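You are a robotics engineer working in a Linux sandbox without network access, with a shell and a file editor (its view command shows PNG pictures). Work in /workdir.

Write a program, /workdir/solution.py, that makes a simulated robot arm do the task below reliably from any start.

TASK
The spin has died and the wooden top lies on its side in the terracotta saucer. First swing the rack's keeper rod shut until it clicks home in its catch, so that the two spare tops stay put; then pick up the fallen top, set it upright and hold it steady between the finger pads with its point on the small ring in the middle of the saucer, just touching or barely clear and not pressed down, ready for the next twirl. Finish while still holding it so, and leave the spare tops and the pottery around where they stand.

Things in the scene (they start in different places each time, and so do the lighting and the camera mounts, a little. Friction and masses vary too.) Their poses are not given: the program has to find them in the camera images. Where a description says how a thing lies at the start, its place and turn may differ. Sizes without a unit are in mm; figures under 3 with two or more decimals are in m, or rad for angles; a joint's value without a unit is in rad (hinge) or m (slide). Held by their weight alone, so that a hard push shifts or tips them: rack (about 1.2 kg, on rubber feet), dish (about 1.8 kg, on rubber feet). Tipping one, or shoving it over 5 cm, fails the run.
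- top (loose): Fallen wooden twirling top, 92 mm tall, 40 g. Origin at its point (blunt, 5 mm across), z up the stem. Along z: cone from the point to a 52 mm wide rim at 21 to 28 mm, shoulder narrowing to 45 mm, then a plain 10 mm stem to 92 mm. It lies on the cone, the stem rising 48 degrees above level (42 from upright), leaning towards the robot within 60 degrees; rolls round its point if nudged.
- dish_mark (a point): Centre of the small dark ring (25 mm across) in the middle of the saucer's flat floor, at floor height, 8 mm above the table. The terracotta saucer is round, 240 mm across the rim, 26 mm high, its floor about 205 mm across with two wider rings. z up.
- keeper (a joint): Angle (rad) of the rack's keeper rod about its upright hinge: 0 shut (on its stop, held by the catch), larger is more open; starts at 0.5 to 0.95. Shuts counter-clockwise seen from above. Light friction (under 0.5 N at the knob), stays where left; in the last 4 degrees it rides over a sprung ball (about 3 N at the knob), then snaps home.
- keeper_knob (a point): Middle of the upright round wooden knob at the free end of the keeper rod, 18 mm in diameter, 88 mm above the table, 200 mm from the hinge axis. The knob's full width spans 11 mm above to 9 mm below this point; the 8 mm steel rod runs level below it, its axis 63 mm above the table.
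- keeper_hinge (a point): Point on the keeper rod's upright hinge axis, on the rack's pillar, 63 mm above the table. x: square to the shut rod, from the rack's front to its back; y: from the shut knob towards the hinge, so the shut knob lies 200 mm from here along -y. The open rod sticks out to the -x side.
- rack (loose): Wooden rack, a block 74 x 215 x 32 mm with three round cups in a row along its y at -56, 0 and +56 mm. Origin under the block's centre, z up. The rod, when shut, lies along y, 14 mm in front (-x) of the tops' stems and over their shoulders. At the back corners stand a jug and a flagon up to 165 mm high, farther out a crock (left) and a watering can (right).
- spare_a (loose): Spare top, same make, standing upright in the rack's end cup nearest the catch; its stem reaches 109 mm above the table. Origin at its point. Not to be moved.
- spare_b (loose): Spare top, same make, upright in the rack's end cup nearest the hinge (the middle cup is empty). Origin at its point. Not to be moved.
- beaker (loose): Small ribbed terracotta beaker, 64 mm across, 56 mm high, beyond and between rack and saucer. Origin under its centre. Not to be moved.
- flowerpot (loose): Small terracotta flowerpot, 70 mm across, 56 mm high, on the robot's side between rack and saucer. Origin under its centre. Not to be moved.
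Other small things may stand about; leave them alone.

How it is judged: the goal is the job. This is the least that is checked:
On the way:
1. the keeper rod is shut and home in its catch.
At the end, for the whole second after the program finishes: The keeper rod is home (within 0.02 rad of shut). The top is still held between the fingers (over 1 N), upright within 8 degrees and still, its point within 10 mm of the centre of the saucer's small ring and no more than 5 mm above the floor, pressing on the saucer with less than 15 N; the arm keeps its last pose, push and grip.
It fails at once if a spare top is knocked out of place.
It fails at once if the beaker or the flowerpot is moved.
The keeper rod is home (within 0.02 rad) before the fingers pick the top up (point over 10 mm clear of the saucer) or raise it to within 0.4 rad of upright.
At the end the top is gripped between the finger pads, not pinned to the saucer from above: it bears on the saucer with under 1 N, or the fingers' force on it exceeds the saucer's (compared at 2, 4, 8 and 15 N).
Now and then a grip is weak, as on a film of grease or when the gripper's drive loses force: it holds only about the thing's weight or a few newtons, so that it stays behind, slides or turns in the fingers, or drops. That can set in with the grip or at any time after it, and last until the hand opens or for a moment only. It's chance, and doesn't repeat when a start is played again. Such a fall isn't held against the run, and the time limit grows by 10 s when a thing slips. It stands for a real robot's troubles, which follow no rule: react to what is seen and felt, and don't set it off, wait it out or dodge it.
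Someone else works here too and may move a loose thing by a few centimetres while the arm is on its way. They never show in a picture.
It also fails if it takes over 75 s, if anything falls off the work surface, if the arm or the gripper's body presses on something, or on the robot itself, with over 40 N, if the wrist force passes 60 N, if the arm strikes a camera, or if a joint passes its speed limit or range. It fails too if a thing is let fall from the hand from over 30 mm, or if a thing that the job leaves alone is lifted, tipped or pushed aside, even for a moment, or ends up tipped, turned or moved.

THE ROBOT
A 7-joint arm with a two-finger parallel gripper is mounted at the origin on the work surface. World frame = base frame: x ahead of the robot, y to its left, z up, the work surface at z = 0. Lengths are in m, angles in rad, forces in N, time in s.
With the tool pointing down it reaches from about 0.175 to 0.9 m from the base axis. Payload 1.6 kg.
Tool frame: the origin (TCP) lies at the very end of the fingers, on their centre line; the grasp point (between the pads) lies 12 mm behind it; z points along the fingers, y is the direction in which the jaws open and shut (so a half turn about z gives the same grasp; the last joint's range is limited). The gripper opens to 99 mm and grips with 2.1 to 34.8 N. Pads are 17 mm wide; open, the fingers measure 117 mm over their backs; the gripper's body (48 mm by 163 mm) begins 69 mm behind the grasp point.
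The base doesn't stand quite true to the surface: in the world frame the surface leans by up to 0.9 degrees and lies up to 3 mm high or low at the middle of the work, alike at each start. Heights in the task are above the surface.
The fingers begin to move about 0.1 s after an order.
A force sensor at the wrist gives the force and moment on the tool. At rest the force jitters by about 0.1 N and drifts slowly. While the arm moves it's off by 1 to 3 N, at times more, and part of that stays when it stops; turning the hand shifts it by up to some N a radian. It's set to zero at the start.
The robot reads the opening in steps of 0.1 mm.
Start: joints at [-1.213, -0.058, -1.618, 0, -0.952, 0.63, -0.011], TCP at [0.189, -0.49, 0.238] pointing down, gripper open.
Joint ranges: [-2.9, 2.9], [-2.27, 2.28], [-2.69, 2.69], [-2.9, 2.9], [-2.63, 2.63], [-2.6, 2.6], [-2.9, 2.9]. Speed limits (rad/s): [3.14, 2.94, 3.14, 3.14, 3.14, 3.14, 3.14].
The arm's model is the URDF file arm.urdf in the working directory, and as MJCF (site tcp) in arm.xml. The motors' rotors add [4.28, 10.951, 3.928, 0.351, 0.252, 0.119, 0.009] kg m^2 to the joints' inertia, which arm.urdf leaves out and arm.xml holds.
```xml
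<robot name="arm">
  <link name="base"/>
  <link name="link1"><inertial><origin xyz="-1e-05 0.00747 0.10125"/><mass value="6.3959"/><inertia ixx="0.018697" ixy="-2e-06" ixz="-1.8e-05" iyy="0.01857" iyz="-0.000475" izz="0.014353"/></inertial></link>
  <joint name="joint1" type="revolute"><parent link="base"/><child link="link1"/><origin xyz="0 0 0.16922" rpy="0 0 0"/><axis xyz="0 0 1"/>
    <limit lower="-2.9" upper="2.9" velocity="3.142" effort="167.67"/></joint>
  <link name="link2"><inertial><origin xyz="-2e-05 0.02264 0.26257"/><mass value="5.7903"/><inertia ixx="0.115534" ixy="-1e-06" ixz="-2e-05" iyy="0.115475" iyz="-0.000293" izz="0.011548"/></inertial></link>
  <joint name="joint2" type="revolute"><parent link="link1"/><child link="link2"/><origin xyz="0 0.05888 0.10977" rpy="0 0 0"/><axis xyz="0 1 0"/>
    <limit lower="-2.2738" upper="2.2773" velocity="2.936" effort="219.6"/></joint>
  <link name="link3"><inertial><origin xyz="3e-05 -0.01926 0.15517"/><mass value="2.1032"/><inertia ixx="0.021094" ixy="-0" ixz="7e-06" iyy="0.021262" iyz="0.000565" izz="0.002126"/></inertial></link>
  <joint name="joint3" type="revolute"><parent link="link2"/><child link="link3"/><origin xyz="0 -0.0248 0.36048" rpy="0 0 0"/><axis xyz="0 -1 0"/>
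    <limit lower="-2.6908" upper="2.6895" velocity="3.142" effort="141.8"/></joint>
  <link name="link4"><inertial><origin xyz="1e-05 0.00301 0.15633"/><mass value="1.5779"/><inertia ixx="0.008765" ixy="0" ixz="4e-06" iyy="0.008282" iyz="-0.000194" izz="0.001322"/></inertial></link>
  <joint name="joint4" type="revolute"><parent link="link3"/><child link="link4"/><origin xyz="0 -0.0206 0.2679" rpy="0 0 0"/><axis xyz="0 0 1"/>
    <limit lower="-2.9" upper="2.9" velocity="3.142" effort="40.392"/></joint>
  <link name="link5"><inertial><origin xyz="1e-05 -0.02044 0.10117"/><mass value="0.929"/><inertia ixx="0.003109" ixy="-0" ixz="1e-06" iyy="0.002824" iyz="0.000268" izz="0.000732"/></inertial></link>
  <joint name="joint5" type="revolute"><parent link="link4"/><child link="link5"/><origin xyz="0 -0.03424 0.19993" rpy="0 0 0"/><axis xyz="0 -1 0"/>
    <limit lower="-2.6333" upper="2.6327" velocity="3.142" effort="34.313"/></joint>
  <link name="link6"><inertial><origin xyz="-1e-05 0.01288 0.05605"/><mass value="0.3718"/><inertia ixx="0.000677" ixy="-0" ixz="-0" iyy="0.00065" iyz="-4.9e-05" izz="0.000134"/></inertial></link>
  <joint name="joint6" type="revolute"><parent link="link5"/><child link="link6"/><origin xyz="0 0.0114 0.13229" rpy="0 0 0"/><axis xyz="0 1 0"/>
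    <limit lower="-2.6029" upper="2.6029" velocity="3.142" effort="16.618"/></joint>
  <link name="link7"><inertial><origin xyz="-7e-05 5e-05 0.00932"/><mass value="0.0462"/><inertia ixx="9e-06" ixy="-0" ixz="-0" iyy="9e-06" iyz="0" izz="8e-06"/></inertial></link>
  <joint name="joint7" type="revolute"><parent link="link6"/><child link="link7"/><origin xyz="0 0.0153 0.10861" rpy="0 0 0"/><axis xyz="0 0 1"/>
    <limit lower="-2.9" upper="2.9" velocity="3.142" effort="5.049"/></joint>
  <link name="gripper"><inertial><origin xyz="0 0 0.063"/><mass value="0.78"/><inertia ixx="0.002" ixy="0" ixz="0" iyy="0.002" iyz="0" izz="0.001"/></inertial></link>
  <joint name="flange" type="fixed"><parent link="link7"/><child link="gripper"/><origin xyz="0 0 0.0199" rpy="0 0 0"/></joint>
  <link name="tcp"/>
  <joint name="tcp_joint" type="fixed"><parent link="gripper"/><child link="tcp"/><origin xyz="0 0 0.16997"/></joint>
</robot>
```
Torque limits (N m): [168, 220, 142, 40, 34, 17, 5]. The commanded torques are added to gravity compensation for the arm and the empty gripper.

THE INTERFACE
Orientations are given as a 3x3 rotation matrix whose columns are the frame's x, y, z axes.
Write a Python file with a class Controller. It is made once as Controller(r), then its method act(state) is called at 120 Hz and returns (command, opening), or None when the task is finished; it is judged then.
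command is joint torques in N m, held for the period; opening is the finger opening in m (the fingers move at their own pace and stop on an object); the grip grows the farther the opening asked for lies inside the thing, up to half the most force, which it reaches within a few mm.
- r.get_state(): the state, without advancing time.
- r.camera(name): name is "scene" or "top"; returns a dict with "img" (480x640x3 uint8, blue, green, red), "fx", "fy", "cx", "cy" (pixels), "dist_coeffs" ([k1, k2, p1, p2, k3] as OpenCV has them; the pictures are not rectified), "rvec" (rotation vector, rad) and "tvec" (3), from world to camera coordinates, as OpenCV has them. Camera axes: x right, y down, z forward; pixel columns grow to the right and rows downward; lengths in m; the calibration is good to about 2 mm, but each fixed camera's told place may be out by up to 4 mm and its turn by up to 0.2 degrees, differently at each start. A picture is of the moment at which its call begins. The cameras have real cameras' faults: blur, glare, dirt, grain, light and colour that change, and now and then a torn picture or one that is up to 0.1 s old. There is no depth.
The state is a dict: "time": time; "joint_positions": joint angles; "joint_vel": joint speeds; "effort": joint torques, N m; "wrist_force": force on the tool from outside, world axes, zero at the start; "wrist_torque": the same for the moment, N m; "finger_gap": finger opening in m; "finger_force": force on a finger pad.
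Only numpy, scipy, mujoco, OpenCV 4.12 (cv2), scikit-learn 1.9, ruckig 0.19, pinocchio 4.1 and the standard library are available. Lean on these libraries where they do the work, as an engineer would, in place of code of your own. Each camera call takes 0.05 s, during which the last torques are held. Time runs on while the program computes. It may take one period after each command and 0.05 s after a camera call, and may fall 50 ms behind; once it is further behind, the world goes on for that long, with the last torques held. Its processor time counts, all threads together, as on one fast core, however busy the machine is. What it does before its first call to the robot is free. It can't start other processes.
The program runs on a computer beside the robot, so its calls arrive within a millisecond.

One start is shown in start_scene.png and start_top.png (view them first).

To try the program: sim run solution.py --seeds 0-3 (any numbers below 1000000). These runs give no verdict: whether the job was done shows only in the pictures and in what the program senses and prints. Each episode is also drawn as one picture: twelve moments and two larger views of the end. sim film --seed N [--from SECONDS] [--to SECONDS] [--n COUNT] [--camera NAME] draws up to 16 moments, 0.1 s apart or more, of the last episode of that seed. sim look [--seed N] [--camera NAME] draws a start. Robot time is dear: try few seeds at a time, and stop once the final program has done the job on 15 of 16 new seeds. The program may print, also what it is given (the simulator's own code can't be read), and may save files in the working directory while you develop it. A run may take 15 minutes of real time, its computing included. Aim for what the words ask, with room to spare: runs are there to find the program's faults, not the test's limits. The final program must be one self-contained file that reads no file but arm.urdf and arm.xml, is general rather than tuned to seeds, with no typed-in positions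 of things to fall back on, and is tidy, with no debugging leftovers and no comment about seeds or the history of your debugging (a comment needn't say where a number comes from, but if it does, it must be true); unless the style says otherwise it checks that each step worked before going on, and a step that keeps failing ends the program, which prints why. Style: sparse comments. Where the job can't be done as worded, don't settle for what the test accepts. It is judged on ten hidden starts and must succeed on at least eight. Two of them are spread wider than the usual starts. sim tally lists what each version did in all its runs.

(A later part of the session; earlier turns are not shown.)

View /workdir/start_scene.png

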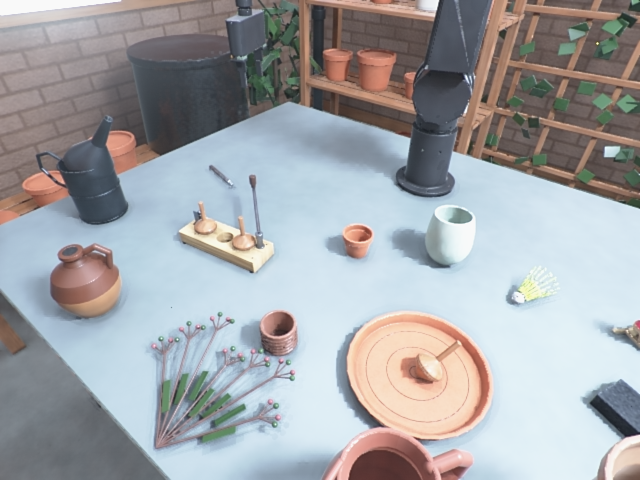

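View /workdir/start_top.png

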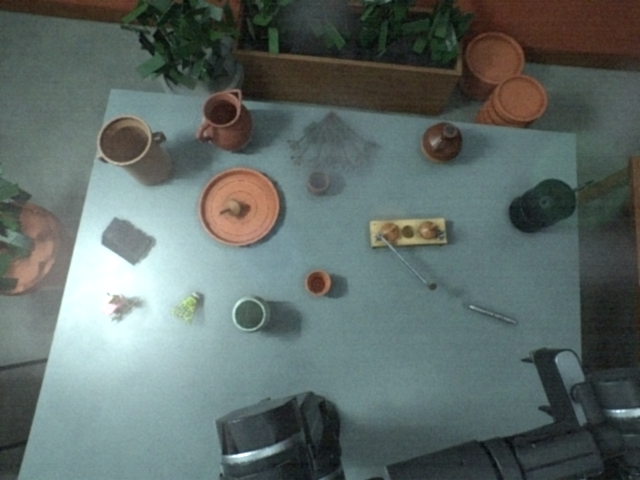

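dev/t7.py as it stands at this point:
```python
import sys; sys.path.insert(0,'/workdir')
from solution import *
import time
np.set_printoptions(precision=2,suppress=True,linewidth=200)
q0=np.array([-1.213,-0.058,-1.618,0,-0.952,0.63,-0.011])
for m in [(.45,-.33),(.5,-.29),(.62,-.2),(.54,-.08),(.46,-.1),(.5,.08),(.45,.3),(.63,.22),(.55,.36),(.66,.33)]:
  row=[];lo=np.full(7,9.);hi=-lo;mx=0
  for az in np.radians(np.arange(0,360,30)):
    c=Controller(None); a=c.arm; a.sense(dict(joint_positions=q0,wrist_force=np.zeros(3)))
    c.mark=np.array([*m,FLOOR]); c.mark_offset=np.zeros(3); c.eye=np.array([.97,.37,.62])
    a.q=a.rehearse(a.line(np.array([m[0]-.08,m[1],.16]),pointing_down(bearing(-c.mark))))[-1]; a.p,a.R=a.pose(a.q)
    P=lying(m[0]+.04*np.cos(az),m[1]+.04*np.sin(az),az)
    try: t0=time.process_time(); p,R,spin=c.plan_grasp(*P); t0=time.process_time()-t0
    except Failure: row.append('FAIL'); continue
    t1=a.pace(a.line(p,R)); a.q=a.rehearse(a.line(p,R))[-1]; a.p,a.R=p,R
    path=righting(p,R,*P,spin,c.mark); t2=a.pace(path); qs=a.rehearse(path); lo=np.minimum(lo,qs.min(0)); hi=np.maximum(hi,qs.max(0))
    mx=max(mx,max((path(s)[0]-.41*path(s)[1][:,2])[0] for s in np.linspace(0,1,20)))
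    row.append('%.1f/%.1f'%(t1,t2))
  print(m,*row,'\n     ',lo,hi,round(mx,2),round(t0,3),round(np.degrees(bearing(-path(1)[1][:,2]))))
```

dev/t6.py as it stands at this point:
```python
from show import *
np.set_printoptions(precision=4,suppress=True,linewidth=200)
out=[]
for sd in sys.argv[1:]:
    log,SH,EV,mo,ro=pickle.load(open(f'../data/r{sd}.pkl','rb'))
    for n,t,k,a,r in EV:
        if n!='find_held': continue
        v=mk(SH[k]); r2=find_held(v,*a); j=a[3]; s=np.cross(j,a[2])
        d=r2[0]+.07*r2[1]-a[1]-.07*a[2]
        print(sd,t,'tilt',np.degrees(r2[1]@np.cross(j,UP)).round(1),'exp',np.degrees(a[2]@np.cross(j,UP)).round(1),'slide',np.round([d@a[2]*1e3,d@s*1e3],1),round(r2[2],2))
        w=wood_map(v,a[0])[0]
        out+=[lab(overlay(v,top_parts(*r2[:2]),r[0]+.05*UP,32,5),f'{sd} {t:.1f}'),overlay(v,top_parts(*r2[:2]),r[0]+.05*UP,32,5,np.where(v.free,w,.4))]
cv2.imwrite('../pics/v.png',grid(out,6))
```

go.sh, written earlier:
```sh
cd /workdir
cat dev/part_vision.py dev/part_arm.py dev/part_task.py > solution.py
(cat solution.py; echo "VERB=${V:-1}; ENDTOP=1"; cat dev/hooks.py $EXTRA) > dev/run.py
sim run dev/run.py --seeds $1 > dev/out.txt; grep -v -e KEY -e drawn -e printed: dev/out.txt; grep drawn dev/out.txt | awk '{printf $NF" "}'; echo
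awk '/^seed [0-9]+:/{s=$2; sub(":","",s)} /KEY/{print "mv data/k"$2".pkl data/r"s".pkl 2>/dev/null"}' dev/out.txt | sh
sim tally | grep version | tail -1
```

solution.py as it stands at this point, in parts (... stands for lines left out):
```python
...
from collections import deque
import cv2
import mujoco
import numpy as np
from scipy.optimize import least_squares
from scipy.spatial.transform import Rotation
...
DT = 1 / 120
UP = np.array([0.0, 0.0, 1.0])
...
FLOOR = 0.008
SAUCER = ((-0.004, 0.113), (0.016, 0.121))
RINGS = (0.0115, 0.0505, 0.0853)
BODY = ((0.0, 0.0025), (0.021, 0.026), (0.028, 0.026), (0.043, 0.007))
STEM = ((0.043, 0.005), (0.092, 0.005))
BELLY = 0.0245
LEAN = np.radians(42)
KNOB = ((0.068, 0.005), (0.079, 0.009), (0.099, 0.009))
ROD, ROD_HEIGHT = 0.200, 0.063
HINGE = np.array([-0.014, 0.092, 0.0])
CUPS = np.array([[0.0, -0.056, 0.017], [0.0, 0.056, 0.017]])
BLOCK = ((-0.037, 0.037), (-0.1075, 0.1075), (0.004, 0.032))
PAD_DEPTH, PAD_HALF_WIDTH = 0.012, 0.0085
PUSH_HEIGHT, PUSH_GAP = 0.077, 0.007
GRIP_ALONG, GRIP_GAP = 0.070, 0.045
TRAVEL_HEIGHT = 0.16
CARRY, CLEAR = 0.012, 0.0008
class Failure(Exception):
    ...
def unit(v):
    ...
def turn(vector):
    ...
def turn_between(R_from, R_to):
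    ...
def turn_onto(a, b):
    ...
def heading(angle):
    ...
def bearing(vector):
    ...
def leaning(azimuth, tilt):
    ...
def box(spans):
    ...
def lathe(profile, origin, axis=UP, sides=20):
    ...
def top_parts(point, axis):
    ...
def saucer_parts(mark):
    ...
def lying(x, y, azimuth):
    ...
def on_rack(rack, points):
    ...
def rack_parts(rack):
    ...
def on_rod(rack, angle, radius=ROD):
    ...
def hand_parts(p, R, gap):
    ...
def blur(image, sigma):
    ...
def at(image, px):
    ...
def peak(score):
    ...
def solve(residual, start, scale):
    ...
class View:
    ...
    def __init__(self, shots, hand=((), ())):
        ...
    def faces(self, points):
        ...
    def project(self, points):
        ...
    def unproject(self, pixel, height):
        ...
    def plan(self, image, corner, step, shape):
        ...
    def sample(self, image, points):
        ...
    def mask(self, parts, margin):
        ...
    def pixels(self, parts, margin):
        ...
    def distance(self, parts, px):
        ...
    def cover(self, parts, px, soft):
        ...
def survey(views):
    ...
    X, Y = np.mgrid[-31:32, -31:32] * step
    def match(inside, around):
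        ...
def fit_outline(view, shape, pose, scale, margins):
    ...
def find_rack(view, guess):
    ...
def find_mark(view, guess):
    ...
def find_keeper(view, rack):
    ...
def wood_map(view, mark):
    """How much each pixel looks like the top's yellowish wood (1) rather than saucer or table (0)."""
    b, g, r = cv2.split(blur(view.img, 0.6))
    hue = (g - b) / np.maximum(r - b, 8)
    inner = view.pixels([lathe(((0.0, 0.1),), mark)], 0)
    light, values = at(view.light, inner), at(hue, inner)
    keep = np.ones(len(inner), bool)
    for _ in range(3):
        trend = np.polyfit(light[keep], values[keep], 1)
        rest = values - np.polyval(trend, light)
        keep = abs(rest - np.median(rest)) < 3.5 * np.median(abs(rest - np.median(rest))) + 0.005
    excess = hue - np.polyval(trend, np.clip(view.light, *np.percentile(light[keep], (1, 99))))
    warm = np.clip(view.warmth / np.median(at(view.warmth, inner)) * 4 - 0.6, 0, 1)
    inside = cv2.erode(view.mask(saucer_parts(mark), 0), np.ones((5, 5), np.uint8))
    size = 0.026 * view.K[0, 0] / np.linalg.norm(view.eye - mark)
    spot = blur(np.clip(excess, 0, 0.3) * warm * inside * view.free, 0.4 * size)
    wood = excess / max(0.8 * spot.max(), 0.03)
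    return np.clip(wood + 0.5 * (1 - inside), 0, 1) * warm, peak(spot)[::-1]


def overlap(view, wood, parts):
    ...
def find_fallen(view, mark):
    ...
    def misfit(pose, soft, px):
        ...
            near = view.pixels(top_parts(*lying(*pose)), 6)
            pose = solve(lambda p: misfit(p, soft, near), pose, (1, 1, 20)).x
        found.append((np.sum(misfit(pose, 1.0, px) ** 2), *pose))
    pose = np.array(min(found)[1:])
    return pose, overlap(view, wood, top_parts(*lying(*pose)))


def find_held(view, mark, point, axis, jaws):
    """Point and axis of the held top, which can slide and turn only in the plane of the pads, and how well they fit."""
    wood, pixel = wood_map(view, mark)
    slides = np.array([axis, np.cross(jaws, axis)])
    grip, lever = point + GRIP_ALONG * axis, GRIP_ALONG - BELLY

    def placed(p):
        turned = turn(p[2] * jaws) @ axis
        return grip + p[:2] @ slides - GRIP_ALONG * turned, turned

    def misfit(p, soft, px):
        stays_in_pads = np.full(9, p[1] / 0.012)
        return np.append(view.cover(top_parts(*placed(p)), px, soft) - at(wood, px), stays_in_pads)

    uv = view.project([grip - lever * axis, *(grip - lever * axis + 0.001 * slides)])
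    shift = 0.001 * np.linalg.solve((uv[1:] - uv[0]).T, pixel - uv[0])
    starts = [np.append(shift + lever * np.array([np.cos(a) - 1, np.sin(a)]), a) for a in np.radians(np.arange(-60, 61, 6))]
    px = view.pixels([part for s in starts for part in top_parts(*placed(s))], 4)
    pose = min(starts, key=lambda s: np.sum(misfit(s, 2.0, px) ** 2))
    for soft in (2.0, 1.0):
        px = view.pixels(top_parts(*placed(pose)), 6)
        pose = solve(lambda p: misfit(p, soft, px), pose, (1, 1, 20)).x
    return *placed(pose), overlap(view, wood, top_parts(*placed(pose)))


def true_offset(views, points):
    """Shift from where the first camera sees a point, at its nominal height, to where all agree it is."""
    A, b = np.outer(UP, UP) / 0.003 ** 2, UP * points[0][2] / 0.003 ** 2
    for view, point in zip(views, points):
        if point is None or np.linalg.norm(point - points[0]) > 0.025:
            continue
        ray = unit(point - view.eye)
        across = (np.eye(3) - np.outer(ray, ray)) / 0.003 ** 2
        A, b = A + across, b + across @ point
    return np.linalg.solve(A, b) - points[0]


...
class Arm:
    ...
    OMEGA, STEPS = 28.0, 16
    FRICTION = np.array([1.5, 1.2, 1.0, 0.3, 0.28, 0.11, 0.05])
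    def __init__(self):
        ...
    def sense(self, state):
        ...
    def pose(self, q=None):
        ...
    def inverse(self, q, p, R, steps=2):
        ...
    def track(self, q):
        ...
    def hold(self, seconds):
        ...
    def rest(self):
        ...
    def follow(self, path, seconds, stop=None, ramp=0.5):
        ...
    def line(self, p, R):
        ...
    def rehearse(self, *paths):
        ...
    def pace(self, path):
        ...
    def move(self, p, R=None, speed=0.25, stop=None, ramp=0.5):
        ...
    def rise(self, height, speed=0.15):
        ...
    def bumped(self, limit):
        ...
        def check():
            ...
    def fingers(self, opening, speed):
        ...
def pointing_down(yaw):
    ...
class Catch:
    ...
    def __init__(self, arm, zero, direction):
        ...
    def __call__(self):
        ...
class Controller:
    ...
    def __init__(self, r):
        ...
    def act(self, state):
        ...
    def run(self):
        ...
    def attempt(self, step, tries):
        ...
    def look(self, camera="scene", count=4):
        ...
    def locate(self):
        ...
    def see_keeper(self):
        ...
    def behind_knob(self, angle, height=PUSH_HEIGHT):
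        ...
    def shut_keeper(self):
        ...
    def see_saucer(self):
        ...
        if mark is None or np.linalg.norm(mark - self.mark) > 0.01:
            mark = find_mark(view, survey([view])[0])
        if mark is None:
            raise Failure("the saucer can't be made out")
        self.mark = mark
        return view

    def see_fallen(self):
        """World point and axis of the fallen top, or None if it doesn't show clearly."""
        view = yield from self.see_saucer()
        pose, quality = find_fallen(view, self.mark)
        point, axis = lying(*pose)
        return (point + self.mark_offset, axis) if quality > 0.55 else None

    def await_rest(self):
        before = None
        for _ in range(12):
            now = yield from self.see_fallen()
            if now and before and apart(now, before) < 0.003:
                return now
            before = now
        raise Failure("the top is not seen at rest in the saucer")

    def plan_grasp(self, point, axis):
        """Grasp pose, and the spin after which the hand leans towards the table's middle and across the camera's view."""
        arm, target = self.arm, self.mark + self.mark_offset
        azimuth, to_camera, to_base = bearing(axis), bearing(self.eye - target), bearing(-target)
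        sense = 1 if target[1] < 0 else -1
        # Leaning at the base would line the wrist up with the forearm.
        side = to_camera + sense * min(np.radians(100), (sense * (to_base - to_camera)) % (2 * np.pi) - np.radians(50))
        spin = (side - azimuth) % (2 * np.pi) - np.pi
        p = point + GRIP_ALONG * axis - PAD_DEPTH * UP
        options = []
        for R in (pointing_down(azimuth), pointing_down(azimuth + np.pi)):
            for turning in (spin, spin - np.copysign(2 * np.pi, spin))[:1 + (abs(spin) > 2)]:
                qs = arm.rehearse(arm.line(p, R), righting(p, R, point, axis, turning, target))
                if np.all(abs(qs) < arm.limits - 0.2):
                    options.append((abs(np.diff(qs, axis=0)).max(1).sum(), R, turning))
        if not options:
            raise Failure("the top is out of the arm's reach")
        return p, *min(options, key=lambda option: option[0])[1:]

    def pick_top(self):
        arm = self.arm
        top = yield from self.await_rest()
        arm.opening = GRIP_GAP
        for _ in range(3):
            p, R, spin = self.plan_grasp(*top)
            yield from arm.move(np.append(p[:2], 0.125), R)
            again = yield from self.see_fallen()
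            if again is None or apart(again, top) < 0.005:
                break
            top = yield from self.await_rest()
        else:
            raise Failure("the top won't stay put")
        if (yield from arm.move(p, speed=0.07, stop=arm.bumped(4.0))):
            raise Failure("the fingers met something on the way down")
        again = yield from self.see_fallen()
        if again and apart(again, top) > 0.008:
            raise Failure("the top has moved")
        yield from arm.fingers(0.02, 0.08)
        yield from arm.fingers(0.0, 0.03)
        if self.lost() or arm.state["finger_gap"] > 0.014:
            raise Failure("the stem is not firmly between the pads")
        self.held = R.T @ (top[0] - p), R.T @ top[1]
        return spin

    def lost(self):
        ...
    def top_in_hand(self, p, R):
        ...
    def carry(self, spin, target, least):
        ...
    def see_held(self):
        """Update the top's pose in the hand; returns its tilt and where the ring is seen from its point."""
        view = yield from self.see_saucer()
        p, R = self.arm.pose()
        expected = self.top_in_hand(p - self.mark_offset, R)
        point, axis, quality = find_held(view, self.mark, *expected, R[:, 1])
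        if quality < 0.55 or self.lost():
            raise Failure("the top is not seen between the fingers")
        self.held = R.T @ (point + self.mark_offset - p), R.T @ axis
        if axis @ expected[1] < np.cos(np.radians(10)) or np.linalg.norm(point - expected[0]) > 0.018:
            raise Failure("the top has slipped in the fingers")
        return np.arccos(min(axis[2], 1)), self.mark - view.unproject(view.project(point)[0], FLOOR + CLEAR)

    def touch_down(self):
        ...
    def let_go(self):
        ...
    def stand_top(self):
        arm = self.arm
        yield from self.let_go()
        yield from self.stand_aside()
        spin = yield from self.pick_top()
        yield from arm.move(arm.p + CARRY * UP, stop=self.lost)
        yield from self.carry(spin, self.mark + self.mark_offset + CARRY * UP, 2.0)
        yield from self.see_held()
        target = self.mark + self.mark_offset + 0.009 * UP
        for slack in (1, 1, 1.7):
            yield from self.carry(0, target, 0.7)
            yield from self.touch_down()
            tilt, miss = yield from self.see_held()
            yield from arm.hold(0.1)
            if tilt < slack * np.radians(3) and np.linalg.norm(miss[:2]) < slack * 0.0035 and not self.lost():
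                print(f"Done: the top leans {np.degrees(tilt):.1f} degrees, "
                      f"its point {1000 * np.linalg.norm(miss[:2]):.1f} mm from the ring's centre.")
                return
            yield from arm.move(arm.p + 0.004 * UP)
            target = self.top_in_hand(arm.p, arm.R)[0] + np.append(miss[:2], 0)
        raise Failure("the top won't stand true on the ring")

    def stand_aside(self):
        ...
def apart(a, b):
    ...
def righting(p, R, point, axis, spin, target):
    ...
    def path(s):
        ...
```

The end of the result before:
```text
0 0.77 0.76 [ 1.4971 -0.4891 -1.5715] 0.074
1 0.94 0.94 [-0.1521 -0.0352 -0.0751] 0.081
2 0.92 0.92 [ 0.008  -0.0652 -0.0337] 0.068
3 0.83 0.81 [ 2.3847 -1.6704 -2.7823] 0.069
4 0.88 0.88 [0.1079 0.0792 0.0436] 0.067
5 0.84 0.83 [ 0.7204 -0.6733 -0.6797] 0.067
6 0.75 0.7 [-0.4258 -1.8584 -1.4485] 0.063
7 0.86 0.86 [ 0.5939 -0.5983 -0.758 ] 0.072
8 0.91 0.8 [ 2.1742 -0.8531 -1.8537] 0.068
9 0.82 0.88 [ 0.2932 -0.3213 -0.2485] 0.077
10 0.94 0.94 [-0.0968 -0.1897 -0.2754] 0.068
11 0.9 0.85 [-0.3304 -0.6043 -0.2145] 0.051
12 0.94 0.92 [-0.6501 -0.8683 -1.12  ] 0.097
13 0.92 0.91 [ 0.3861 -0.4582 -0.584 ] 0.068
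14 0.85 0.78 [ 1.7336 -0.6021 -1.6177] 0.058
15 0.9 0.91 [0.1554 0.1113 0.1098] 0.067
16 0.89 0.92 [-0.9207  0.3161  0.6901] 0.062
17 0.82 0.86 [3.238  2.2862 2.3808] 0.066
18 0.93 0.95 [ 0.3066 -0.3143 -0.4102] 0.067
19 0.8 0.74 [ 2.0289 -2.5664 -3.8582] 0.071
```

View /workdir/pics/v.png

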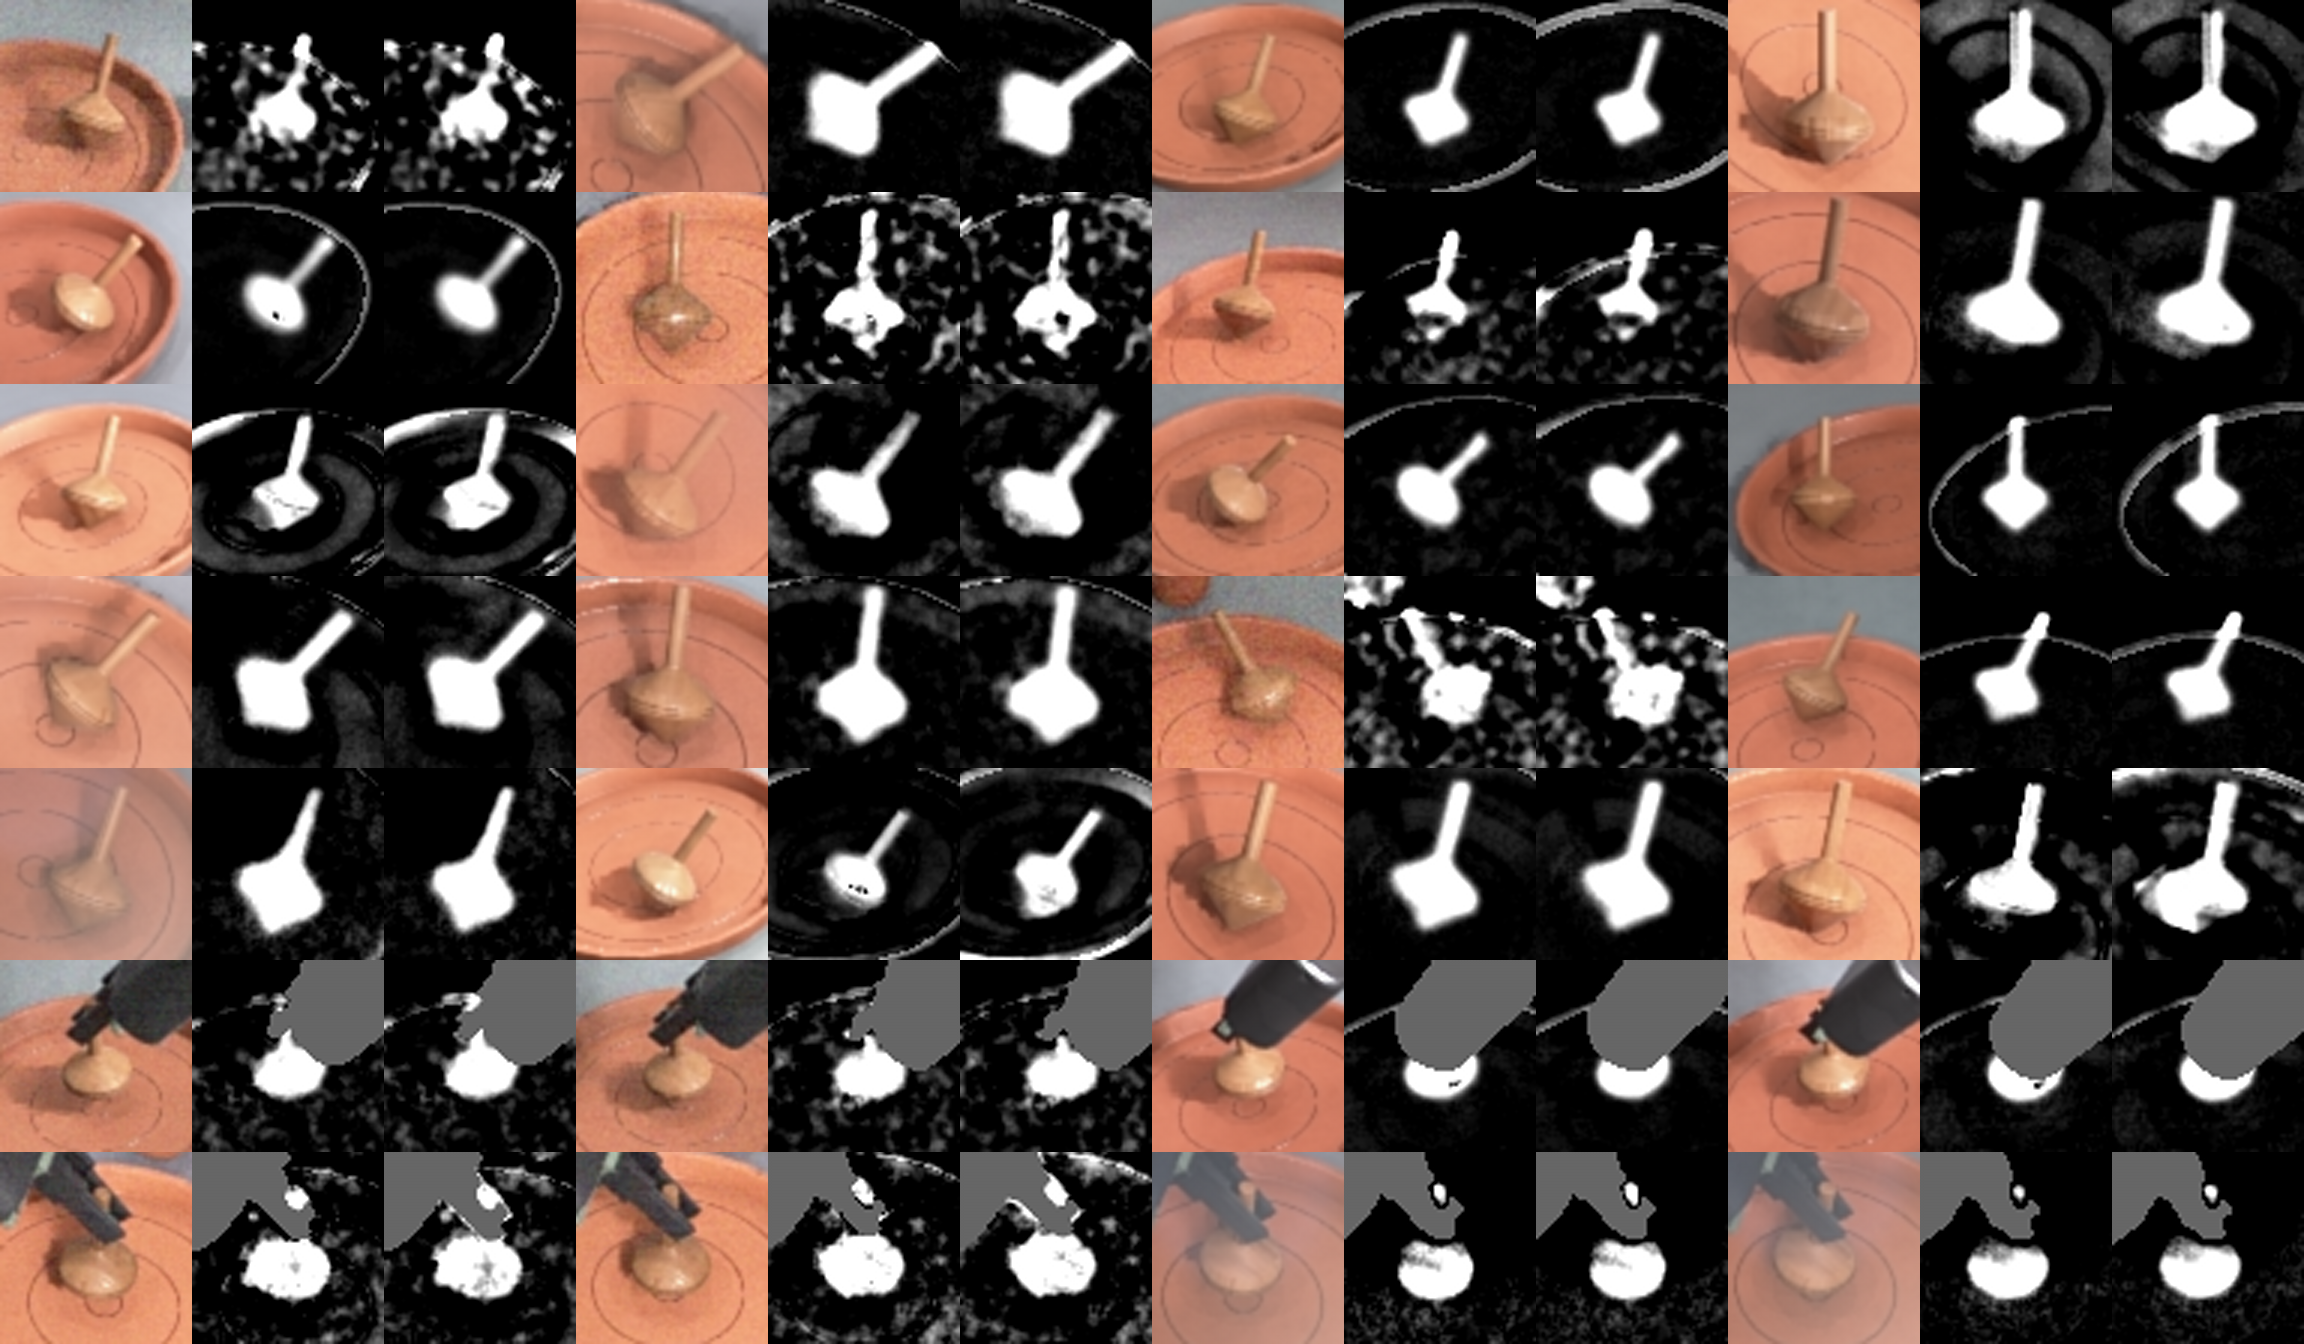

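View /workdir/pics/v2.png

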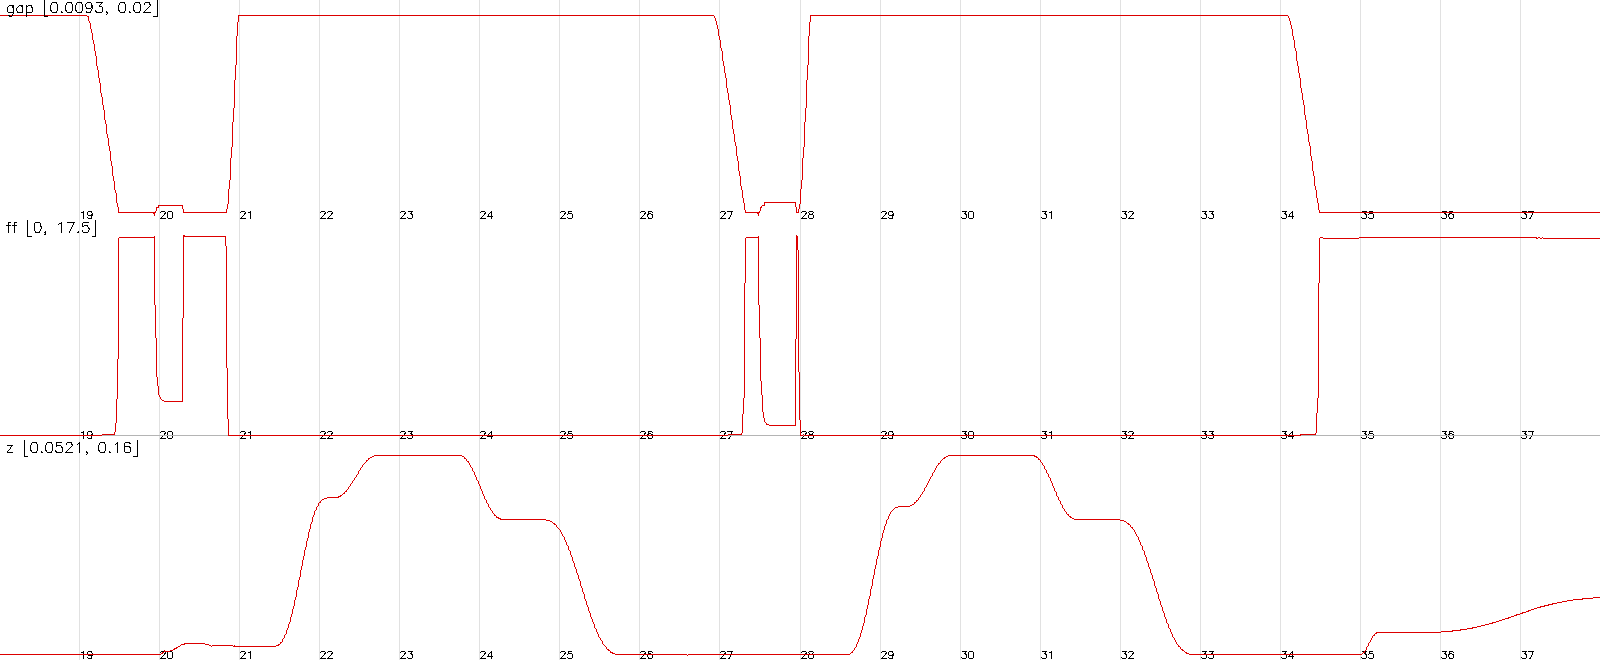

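```bash
cd /workdir; cp dev/old_vision.py dev/part_vision.py; python3 - <<'E'
v=open('dev/part_vision.py').read()
a=v.index('def find_held'); b=v.index('def true_offset')
v=v[:a]+'''def find_held(view, mark, point, axis, jaws):
    """Point and axis of the held top, which can turn only in the plane of the pads, and how well they fit."""
    wood, pixel = wood_map(view, mark)
    grip, lever = point + GRIP_ALONG * axis, GRIP_ALONG - BELLY

    def placed(p):
        turned = turn(p[3] * jaws) @ axis
        return grip + p[:3] - GRIP_ALONG * turned, turned

    def misfit(p, soft, px):
        as_gripped = np.tile(p / (0.03, 0.03, 0.015, 0.4), 9)
        return np.append(view.cover(top_parts(*placed(p)), px, soft) - at(wood, px), as_gripped)

    ray = unit(view.unproject(pixel, 0) - view.eye)
    starts = []
    for angle in np.radians(np.arange(-60, 61, 6)):
        to_ray = view.eye - grip + lever * turn(angle * jaws) @ axis
        starts.append(np.append(to_ray - (to_ray @ ray) * ray, angle))
    px = view.pixels([part for s in starts for part in top_parts(*placed(s))], 4)
    pose = min(starts, key=lambda s: np.sum(misfit(s, 2.0, px) ** 2))
    for soft in (2.0, 1.0):
        px = view.pixels(top_parts(*placed(pose)), 6)
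        pose = solve(lambda p: misfit(p, soft, px), pose, (1, 1, 1, 20)).x
    return *placed(pose), overlap(view, wood, top_parts(*placed(pose)))


'''+v[b:]
v=v.replace('''rather than saucer or table (0)."""''','''rather than saucer or table (0); also its belly's pixel."""''')
open('dev/part_vision.py','w').write(v)
t=open('dev/part_task.py').read()
a=t.index('    def see_fallen'); b=t.index('    def plan_grasp')
t=t[:a]+'''    def await_rest(self):
        """World point and axis of the fallen top, once two looks agree."""
        before = None
        for _ in range(12):
            pose, quality = find_fallen((yield from self.see_saucer()), self.mark)
            now = lying(*pose) if quality > 0.55 else None
            if now and before and apart(now, before) < 0.003:
                return now[0] + self.mark_offset, now[1]
            before = now
        raise Failure("the top is not seen at rest in the saucer")

    def has_moved(self, point, axis):
        """Whether what shows of the top past the hand fits another place clearly better."""
        view = yield from self.see_saucer()
        was = point - self.mark_offset, axis
        if np.mean(view.sample(view.free, lathe(BODY, *was))) < 0.3:
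            return False
        pose, quality = find_fallen(view, self.mark)
        as_it_was = overlap(view, wood_map(view, self.mark)[0], top_parts(*was))
        return as_it_was < 0.3 or (apart(lying(*pose), was) > 0.005 and quality > as_it_was + 0.12)

'''+t[b:]
a=t.index('        """Grasp pose, and the spin'); b=t.index('        spin = (side - azimuth)')
t=t[:a]+'''        """Grasp pose, and the spin after which the hand leans away from the camera, leaving the stem in view."""
        arm, target = self.arm, self.mark + self.mark_offset
        azimuth = bearing(axis)
        # Leaning at the base would line the wrist up with the forearm.
        side = max(bearing(self.eye - target) - np.radians(155), bearing(target) - np.radians(135))
'''+t[b:]
t=t.replace('''            again = yield from self.see_fallen()
            if again is None or apart(again, top) < 0.005:
                break
''','''            if not (yield from self.has_moved(*top)):
                break
''').replace('''        again = yield from self.see_fallen()
        if again and apart(again, top) > 0.008:
''','''        if (yield from self.has_moved(*top)):
''')
t=t.replace('''        self.held = R.T @ (point + self.mark_offset - p), R.T @ axis
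        if axis @ expected[1] < np.cos(np.radians(10)) or np.linalg.norm(point - expected[0]) > 0.018:
''','''        turned = np.degrees(np.linalg.norm(turn_onto(expected[1], axis)))
        self.held = R.T @ (point + self.mark_offset - p), R.T @ (axis if turned > 3 else expected[1])
        if turned > 9 or np.linalg.norm(point - expected[0]) > 0.02:
''').replace("tilt < slack * np.radians(3) and np.linalg.norm(miss[:2]) < slack * 0.0035","tilt < slack * np.radians(3.5) and np.linalg.norm(miss[:2]) < slack * 0.004").replace("(1, 1, 1.7)","(1, 1, 1.5)")
open('dev/part_task.py','w').write(t)
E
cat dev/part_vision.py dev/part_arm.py dev/part_task.py > solution.py; python3 dev/t7.py | grep -v '^  '; cd dev; python3 t6.py 1 0 4 5 16; cd ..; sh dev/go.sh 4,16,18,11 | grep -v find_keeper;  cd dev; python3 t6.py 4 16 18 11
```

View /workdir/pics/v.png

```text
(0.45, -0.33) 0.5/2.6 1.1/1.9 1.6/1.2 1.3/0.9 0.7/0.9 0.2/1.6 0.7/2.4 1.3/3.1 1.9/3.8 1.0/4.9 0.5/4.1 0.5/3.3 
(0.5, -0.29) 0.5/2.6 1.0/1.9 1.5/1.2 1.4/0.9 0.8/0.9 0.2/1.5 0.6/2.3 1.2/3.0 1.8/3.7 1.1/5.1 0.6/4.1 0.5/3.4 
(0.62, -0.2) 0.6/2.7 0.8/2.0 1.3/1.3 1.6/0.8 1.0/1.0 0.3/1.3 0.4/2.1 1.0/2.9 1.6/3.6 1.3/5.2 0.8/4.3 0.6/3.5 
(0.54, -0.08) 0.6/2.9 0.6/2.2 1.2/1.5 1.7/1.0 1.2/1.1 0.5/1.5 0.2/2.4 0.8/3.1 1.5/3.9 1.5/5.7 0.9/4.7 0.6/3.7 
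(0.46, -0.1) 0.6/2.9 0.7/2.2 1.2/1.5 1.8/1.0 1.2/1.1 0.5/1.6 0.2/2.5 0.9/3.3 1.6/4.0 1.4/5.7 0.9/4.7 0.6/3.7 
(0.5, 0.08) 0.6/3.4 0.6/2.6 0.9/2.0 1.4/1.5 1.5/1.6 0.9/1.7 0.2/2.5 0.5/3.4 1.2/4.2 1.8/4.8 1.2/5.5 0.7/4.4 
(0.45, 0.3) 0.5/4.2 0.6/3.3 0.6/2.5 1.1/2.0 1.6/1.7 1.3/1.8 0.7/1.9 0.2/2.7 0.7/3.6 1.4/4.3 1.6/6.6 1.0/5.3 
(0.63, 0.22) 0.6/3.6 0.6/2.8 0.8/2.3 1.3/1.9 1.6/1.9 1.0/2.0 0.4/2.3 0.3/3.1 0.9/3.8 1.6/4.5 1.4/5.8 0.8/4.6 
(0.55, 0.36) 0.5/4.1 0.6/3.2 0.5/2.5 1.1/2.0 1.6/1.9 1.3/1.9 0.7/2.0 0.2/2.7 0.7/3.5 1.3/4.2 1.6/6.4 1.1/5.2 
(0.66, 0.33) 0.7/3.7 0.7/2.9 0.6/2.3 1.2/1.9 1.7/1.9 1.2/1.9 0.5/2.1 0.2/2.9 0.8/3.6 1.4/4.3 1.5/5.8 1.0/4.7 
1 21.475 tilt -1.1 exp -0.0 slide [-9.4  0.4] 0.92
1 24.9 tilt -8.6 exp -0.0 slide [-9.3 -6. ] 0.93
1 38.5167 tilt 1.3 exp 0.0 slide [-7.1 -0.3] 0.9
1 42.0167 tilt 7.9 exp 0.0 slide [-7.1  5.8] 0.91
1 53.1417 tilt 1.2 exp 0.0 slide [-9.4 -0.6] 0.9
1 56.625 tilt 9.0 exp 0.0 slide [-6.   6.7] 0.91
1 67.7333 tilt 1.4 exp 0.0 slide [-5.5 -0.1] 0.91
1 71.2 tilt 5.3 exp 0.0 slide [-6.3  3.8] 0.91
0 21.675 tilt -1.2 exp -0.0 slide [0.  3.4] 0.94
0 24.6917 tilt 2.7 exp -0.0 slide [-0.7  1.7] 0.83
0 27.9333 tilt -2.1 exp -0.0 slide [-0.1 -0.2] 0.93
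4 38.9167 tilt -0.6 exp -0.0 slide [0.4 7.2] 0.95
4 41.7667 tilt 5.4 exp -0.0 slide [0.  4.1] 0.91
4 44.9833 tilt -1.6 exp -0.0 slide [ 0.7 -0.1] 0.93
5 20.5833 tilt -2.2 exp -0.0 slide [0.4 4.3] 0.88
5 23.9583 tilt 2.2 exp -0.0 slide [1.7 0.9] 0.88
16 21.275 tilt 3.0 exp -0.0 slide [-27.6   6.4] 0.72
16 25.2167 tilt 8.4 exp -0.0 slide [-13.3   8.4] 0.71
seed 4: ran (30.37 s, 0.23 s of it while the program computed)
  peaks (forces smoothed over 0.04 s; joint_speed as a share of its limit): {'wrist_N': 3.24, 'joint_speed': 0.52}
       15.1 find_fallen (array([ 0.5743, -0.1574,  2.3976]), np.float64(0.9117647058823529))
       15.5 find_fallen (array([ 0.5743, -0.1574,  2.3952]), np.float64(0.9290953545232273))
       16.6 find_fallen (array([ 0.5745, -0.1572,  2.4048]), np.float64(0.8995098039215687))
       18.1 find_fallen (array([ 0.5746, -0.1578,  2.3801]), np.float64(0.9235474006116208))
       22.4 find_held (array([ 0.5834, -0.1956,  0.0209]), array([0.0018, 0.0083, 1.    ]), np.float64(0.8832951945080092))
       25.1 find_held (array([ 0.5859, -0.1926,  0.0144]), array([0.0038, 0.0259, 0.9997]), np.float64(0.8904109589041096))
       28.4 find_held (array([ 0.5878, -0.1873,  0.0138]), array([0.0022, 0.0144, 0.9999]), np.float64(0.9011494252873563))
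    Done: the top leans 0.8 degrees, its point 0.9 mm from the ring's centre.
seed 16: stopped at 75.00 s: out of time (75.0 s, 1.45 s of it while the program computed)
  peaks (forces smoothed over 0.04 s; joint_speed as a share of its limit): {'wrist_N': 11.37, 'joint_speed': 0.56}
       13.8 find_fallen (array([0.5867, 0.2046, 3.2302]), np.float64(0.9063444108761329))
       14.2 find_fallen (array([0.5867, 0.2045, 3.2277]), np.float64(0.9033232628398792))
       15.3 find_fallen (array([0.5867, 0.2045, 3.2278]), np.float64(0.9075757575757576))
       16.9 find_fallen (array([0.5868, 0.2041, 3.2086]), np.float64(0.8826979472140762))
       21.7 find_held (array([ 0.5423,  0.1533, -0.0143]), array([-0.0506, -0.0917,  0.9945]), np.float64(0.7959558823529411))
    21.7 s: the top has slipped in the fingers; trying again.
       28.1 find_fallen (array([0.5701, 0.1688, 1.0946]), np.float64(0.9420505200594353))
       28.6 find_fallen (array([0.5701, 0.1689, 1.0915]), np.float64(0.9321533923303835))
       29.9 find_fallen (array([0.5703, 0.1686, 1.0969]), np.float64(0.925))
       31.5 find_fallen (array([0.5711, 0.1683, 7.5163]), np.float64(0.8564356435643564))
       36.0 find_held (array([ 0.5422,  0.1528, -0.0149]), array([-0.0617, -0.1049,  0.9926]), np.float64(0.7614503816793893))
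    36.0 s: the top has slipped in the fingers; trying again.
       40.6 find_fallen (array([0.5669, 0.168 , 1.0607]), np.float64(0.9255952380952381))
       41.1 find_fallen (array([0.567 , 0.1682, 1.0647]), np.float64(0.9342301943198804))
       42.4 find_fallen (array([0.5669, 0.1682, 1.0608]), np.float64(0.9154302670623146))
       44.0 find_fallen (array([0.5684, 0.1672, 1.2456]), np.float64(0.8329519450800915))
       48.5 find_held (array([ 0.5451,  0.1533, -0.0104]), array([-0.0536, -0.0905,  0.9945]), np.float64(0.779467680608365))
    48.5 s: the top has slipped in the fingers; trying again.
       53.2 find_fallen (array([0.5672, 0.169 , 1.06  ]), np.float64(0.9344262295081968))
       53.6 find_fallen (array([0.5671, 0.1691, 1.055 ]), np.float64(0.9269746646795827))
       55.0 find_fallen (array([0.5672, 0.169 , 1.0533]), np.float64(0.9270833333333334))
       56.6 find_fallen (array([0.5689, 0.1683, 1.2281]), np.float64(0.8714953271028038))
       61.1 find_held (array([ 0.5437,  0.1529, -0.0126]), array([-0.0576, -0.0977,  0.9935]), np.float64(0.7547892720306514))
    61.1 s: the top has slipped in the fingers; trying again.
       65.7 find_fallen (array([0.5669, 0.1685, 1.0572]), np.float64(0.9345238095238095))
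       66.2 find_fallen (array([0.5669, 0.1683, 1.0648]), np.float64(0.93026706231454))
       67.5 find_fallen (array([0.5672, 0.1683, 1.069 ]), np.float64(0.9212481426448736))
       69.1 find_fallen (array([0.5686, 0.1675, 1.2401]), np.float64(0.8428246013667426))
       73.6 find_held (array([ 0.5433,  0.153 , -0.0129]), array([-0.0569, -0.0965,  0.9937]), np.float64(0.7657142857142857))
    73.6 s: the top has slipped in the fingers; trying again.
seed 18: ran (27.97 s, 0.38 s of it while the program computed)
  peaks (forces smoothed over 0.04 s; joint_speed as a share of its limit): {'wrist_N': 3.64, 'joint_speed': 0.39}
       14.3 find_fallen (array([0.5514, 0.311 , 3.4491]), np.float64(0.939209726443769))
       14.7 find_fallen (array([0.5513, 0.3112, 3.4501]), np.float64(0.932824427480916))
       15.8 find_fallen (array([0.5512, 0.3115, 3.4569]), np.float64(0.9294478527607362))
       17.3 find_fallen (array([0.5514, 0.3112, 3.4522]), np.float64(0.9405487804878049))
       22.2 find_held (array([0.5266, 0.3149, 0.0187]), array([ 0.    , -0.0035,  1.    ]), np.float64(0.9404761904761905))
       26.0 find_held (array([0.5274, 0.313 , 0.0069]), array([-0.0001,  0.007 ,  1.    ]), np.float64(0.9468085106382979))
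    Done: the top leans 0.4 degrees, its point 1.8 mm from the ring's centre.
seed 11: ran (31.62 s, 0.35 s of it while the program computed)
  peaks (forces smoothed over 0.04 s; joint_speed as a share of its limit): {'wrist_N': 3.41, 'joint_speed': 0.58}
       14.9 find_fallen (array([ 0.5609, -0.3265,  3.821 ]), np.float64(0.8743315508021391))
       15.3 find_fallen (array([ 0.5609, -0.3265,  3.8202]), np.float64(0.8746666666666667))
       17.2 find_fallen (array([ 0.5609, -0.3266,  3.821 ]), np.float64(0.8940217391304348))
       18.8 find_fallen (array([ 0.561 , -0.3263,  3.8273]), np.float64(0.8847184986595175))
       24.2 find_held (array([ 0.5082, -0.3123,  0.023 ]), array([0.0091, 0.0529, 0.9986]), np.float64(0.8870523415977961))
       26.3 find_held (array([ 0.5087, -0.3059,  0.0186]), array([0.0018, 0.011 , 0.9999]), np.float64(0.9114285714285715))
       29.6 find_held (array([ 0.5151, -0.2959,  0.0197]), array([-0.0013, -0.0011,  1.    ]), np.float64(0.9289772727272727))
    Done: the top leans 0.1 degrees, its point 0.4 mm from the ring's centre.
4 run
/workdir/pics/film_32_4.png /workdir/pics/film_32_11.png /workdir/pics/film_32_16.png /workdir/pics/film_32_18.png 
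version 7, dev/run.py: 4 runs, on seeds 4,11,16,18; peak wrist force 11 N, highest fall 0 mm, largest shift of a thing to be left alone 0 mm
4 22.4083 tilt -0.5 exp -0.0 slide [0.9 1.3] 0.89
4 25.1333 tilt -1.5 exp -0.0 slide [ 0.8 -1.9] 0.89
4 28.3583 tilt -0.8 exp -0.0 slide [-0.6 -0.7] 0.9
16 21.7167 tilt 6.1 exp -0.0 slide [-34.9  24.9] 0.78
16 35.9917 tilt -6.9 exp 0.0 slide [-33.8 -24.8] 0.76
16 48.5167 tilt -5.9 exp 0.0 slide [-29.3 -22. ] 0.77
16 61.1083 tilt -6.7 exp 0.0 slide [-32.7 -24.8] 0.75
18 22.1833 tilt 0.2 exp -0.0 slide [-1.3 -1.1] 0.94
18 25.9667 tilt -0.4 exp -0.0 slide [ 0.1 -0.3] 0.95
11 24.175 tilt -3.2 exp -0.0 slide [3.  1.1] 0.88
11 26.3333 tilt -0.6 exp -0.0 slide [ 1.3 -2.5] 0.91
11 29.6083 tilt 0.1 exp -0.0 slide [ 1.3 -0.9] 0.93
```

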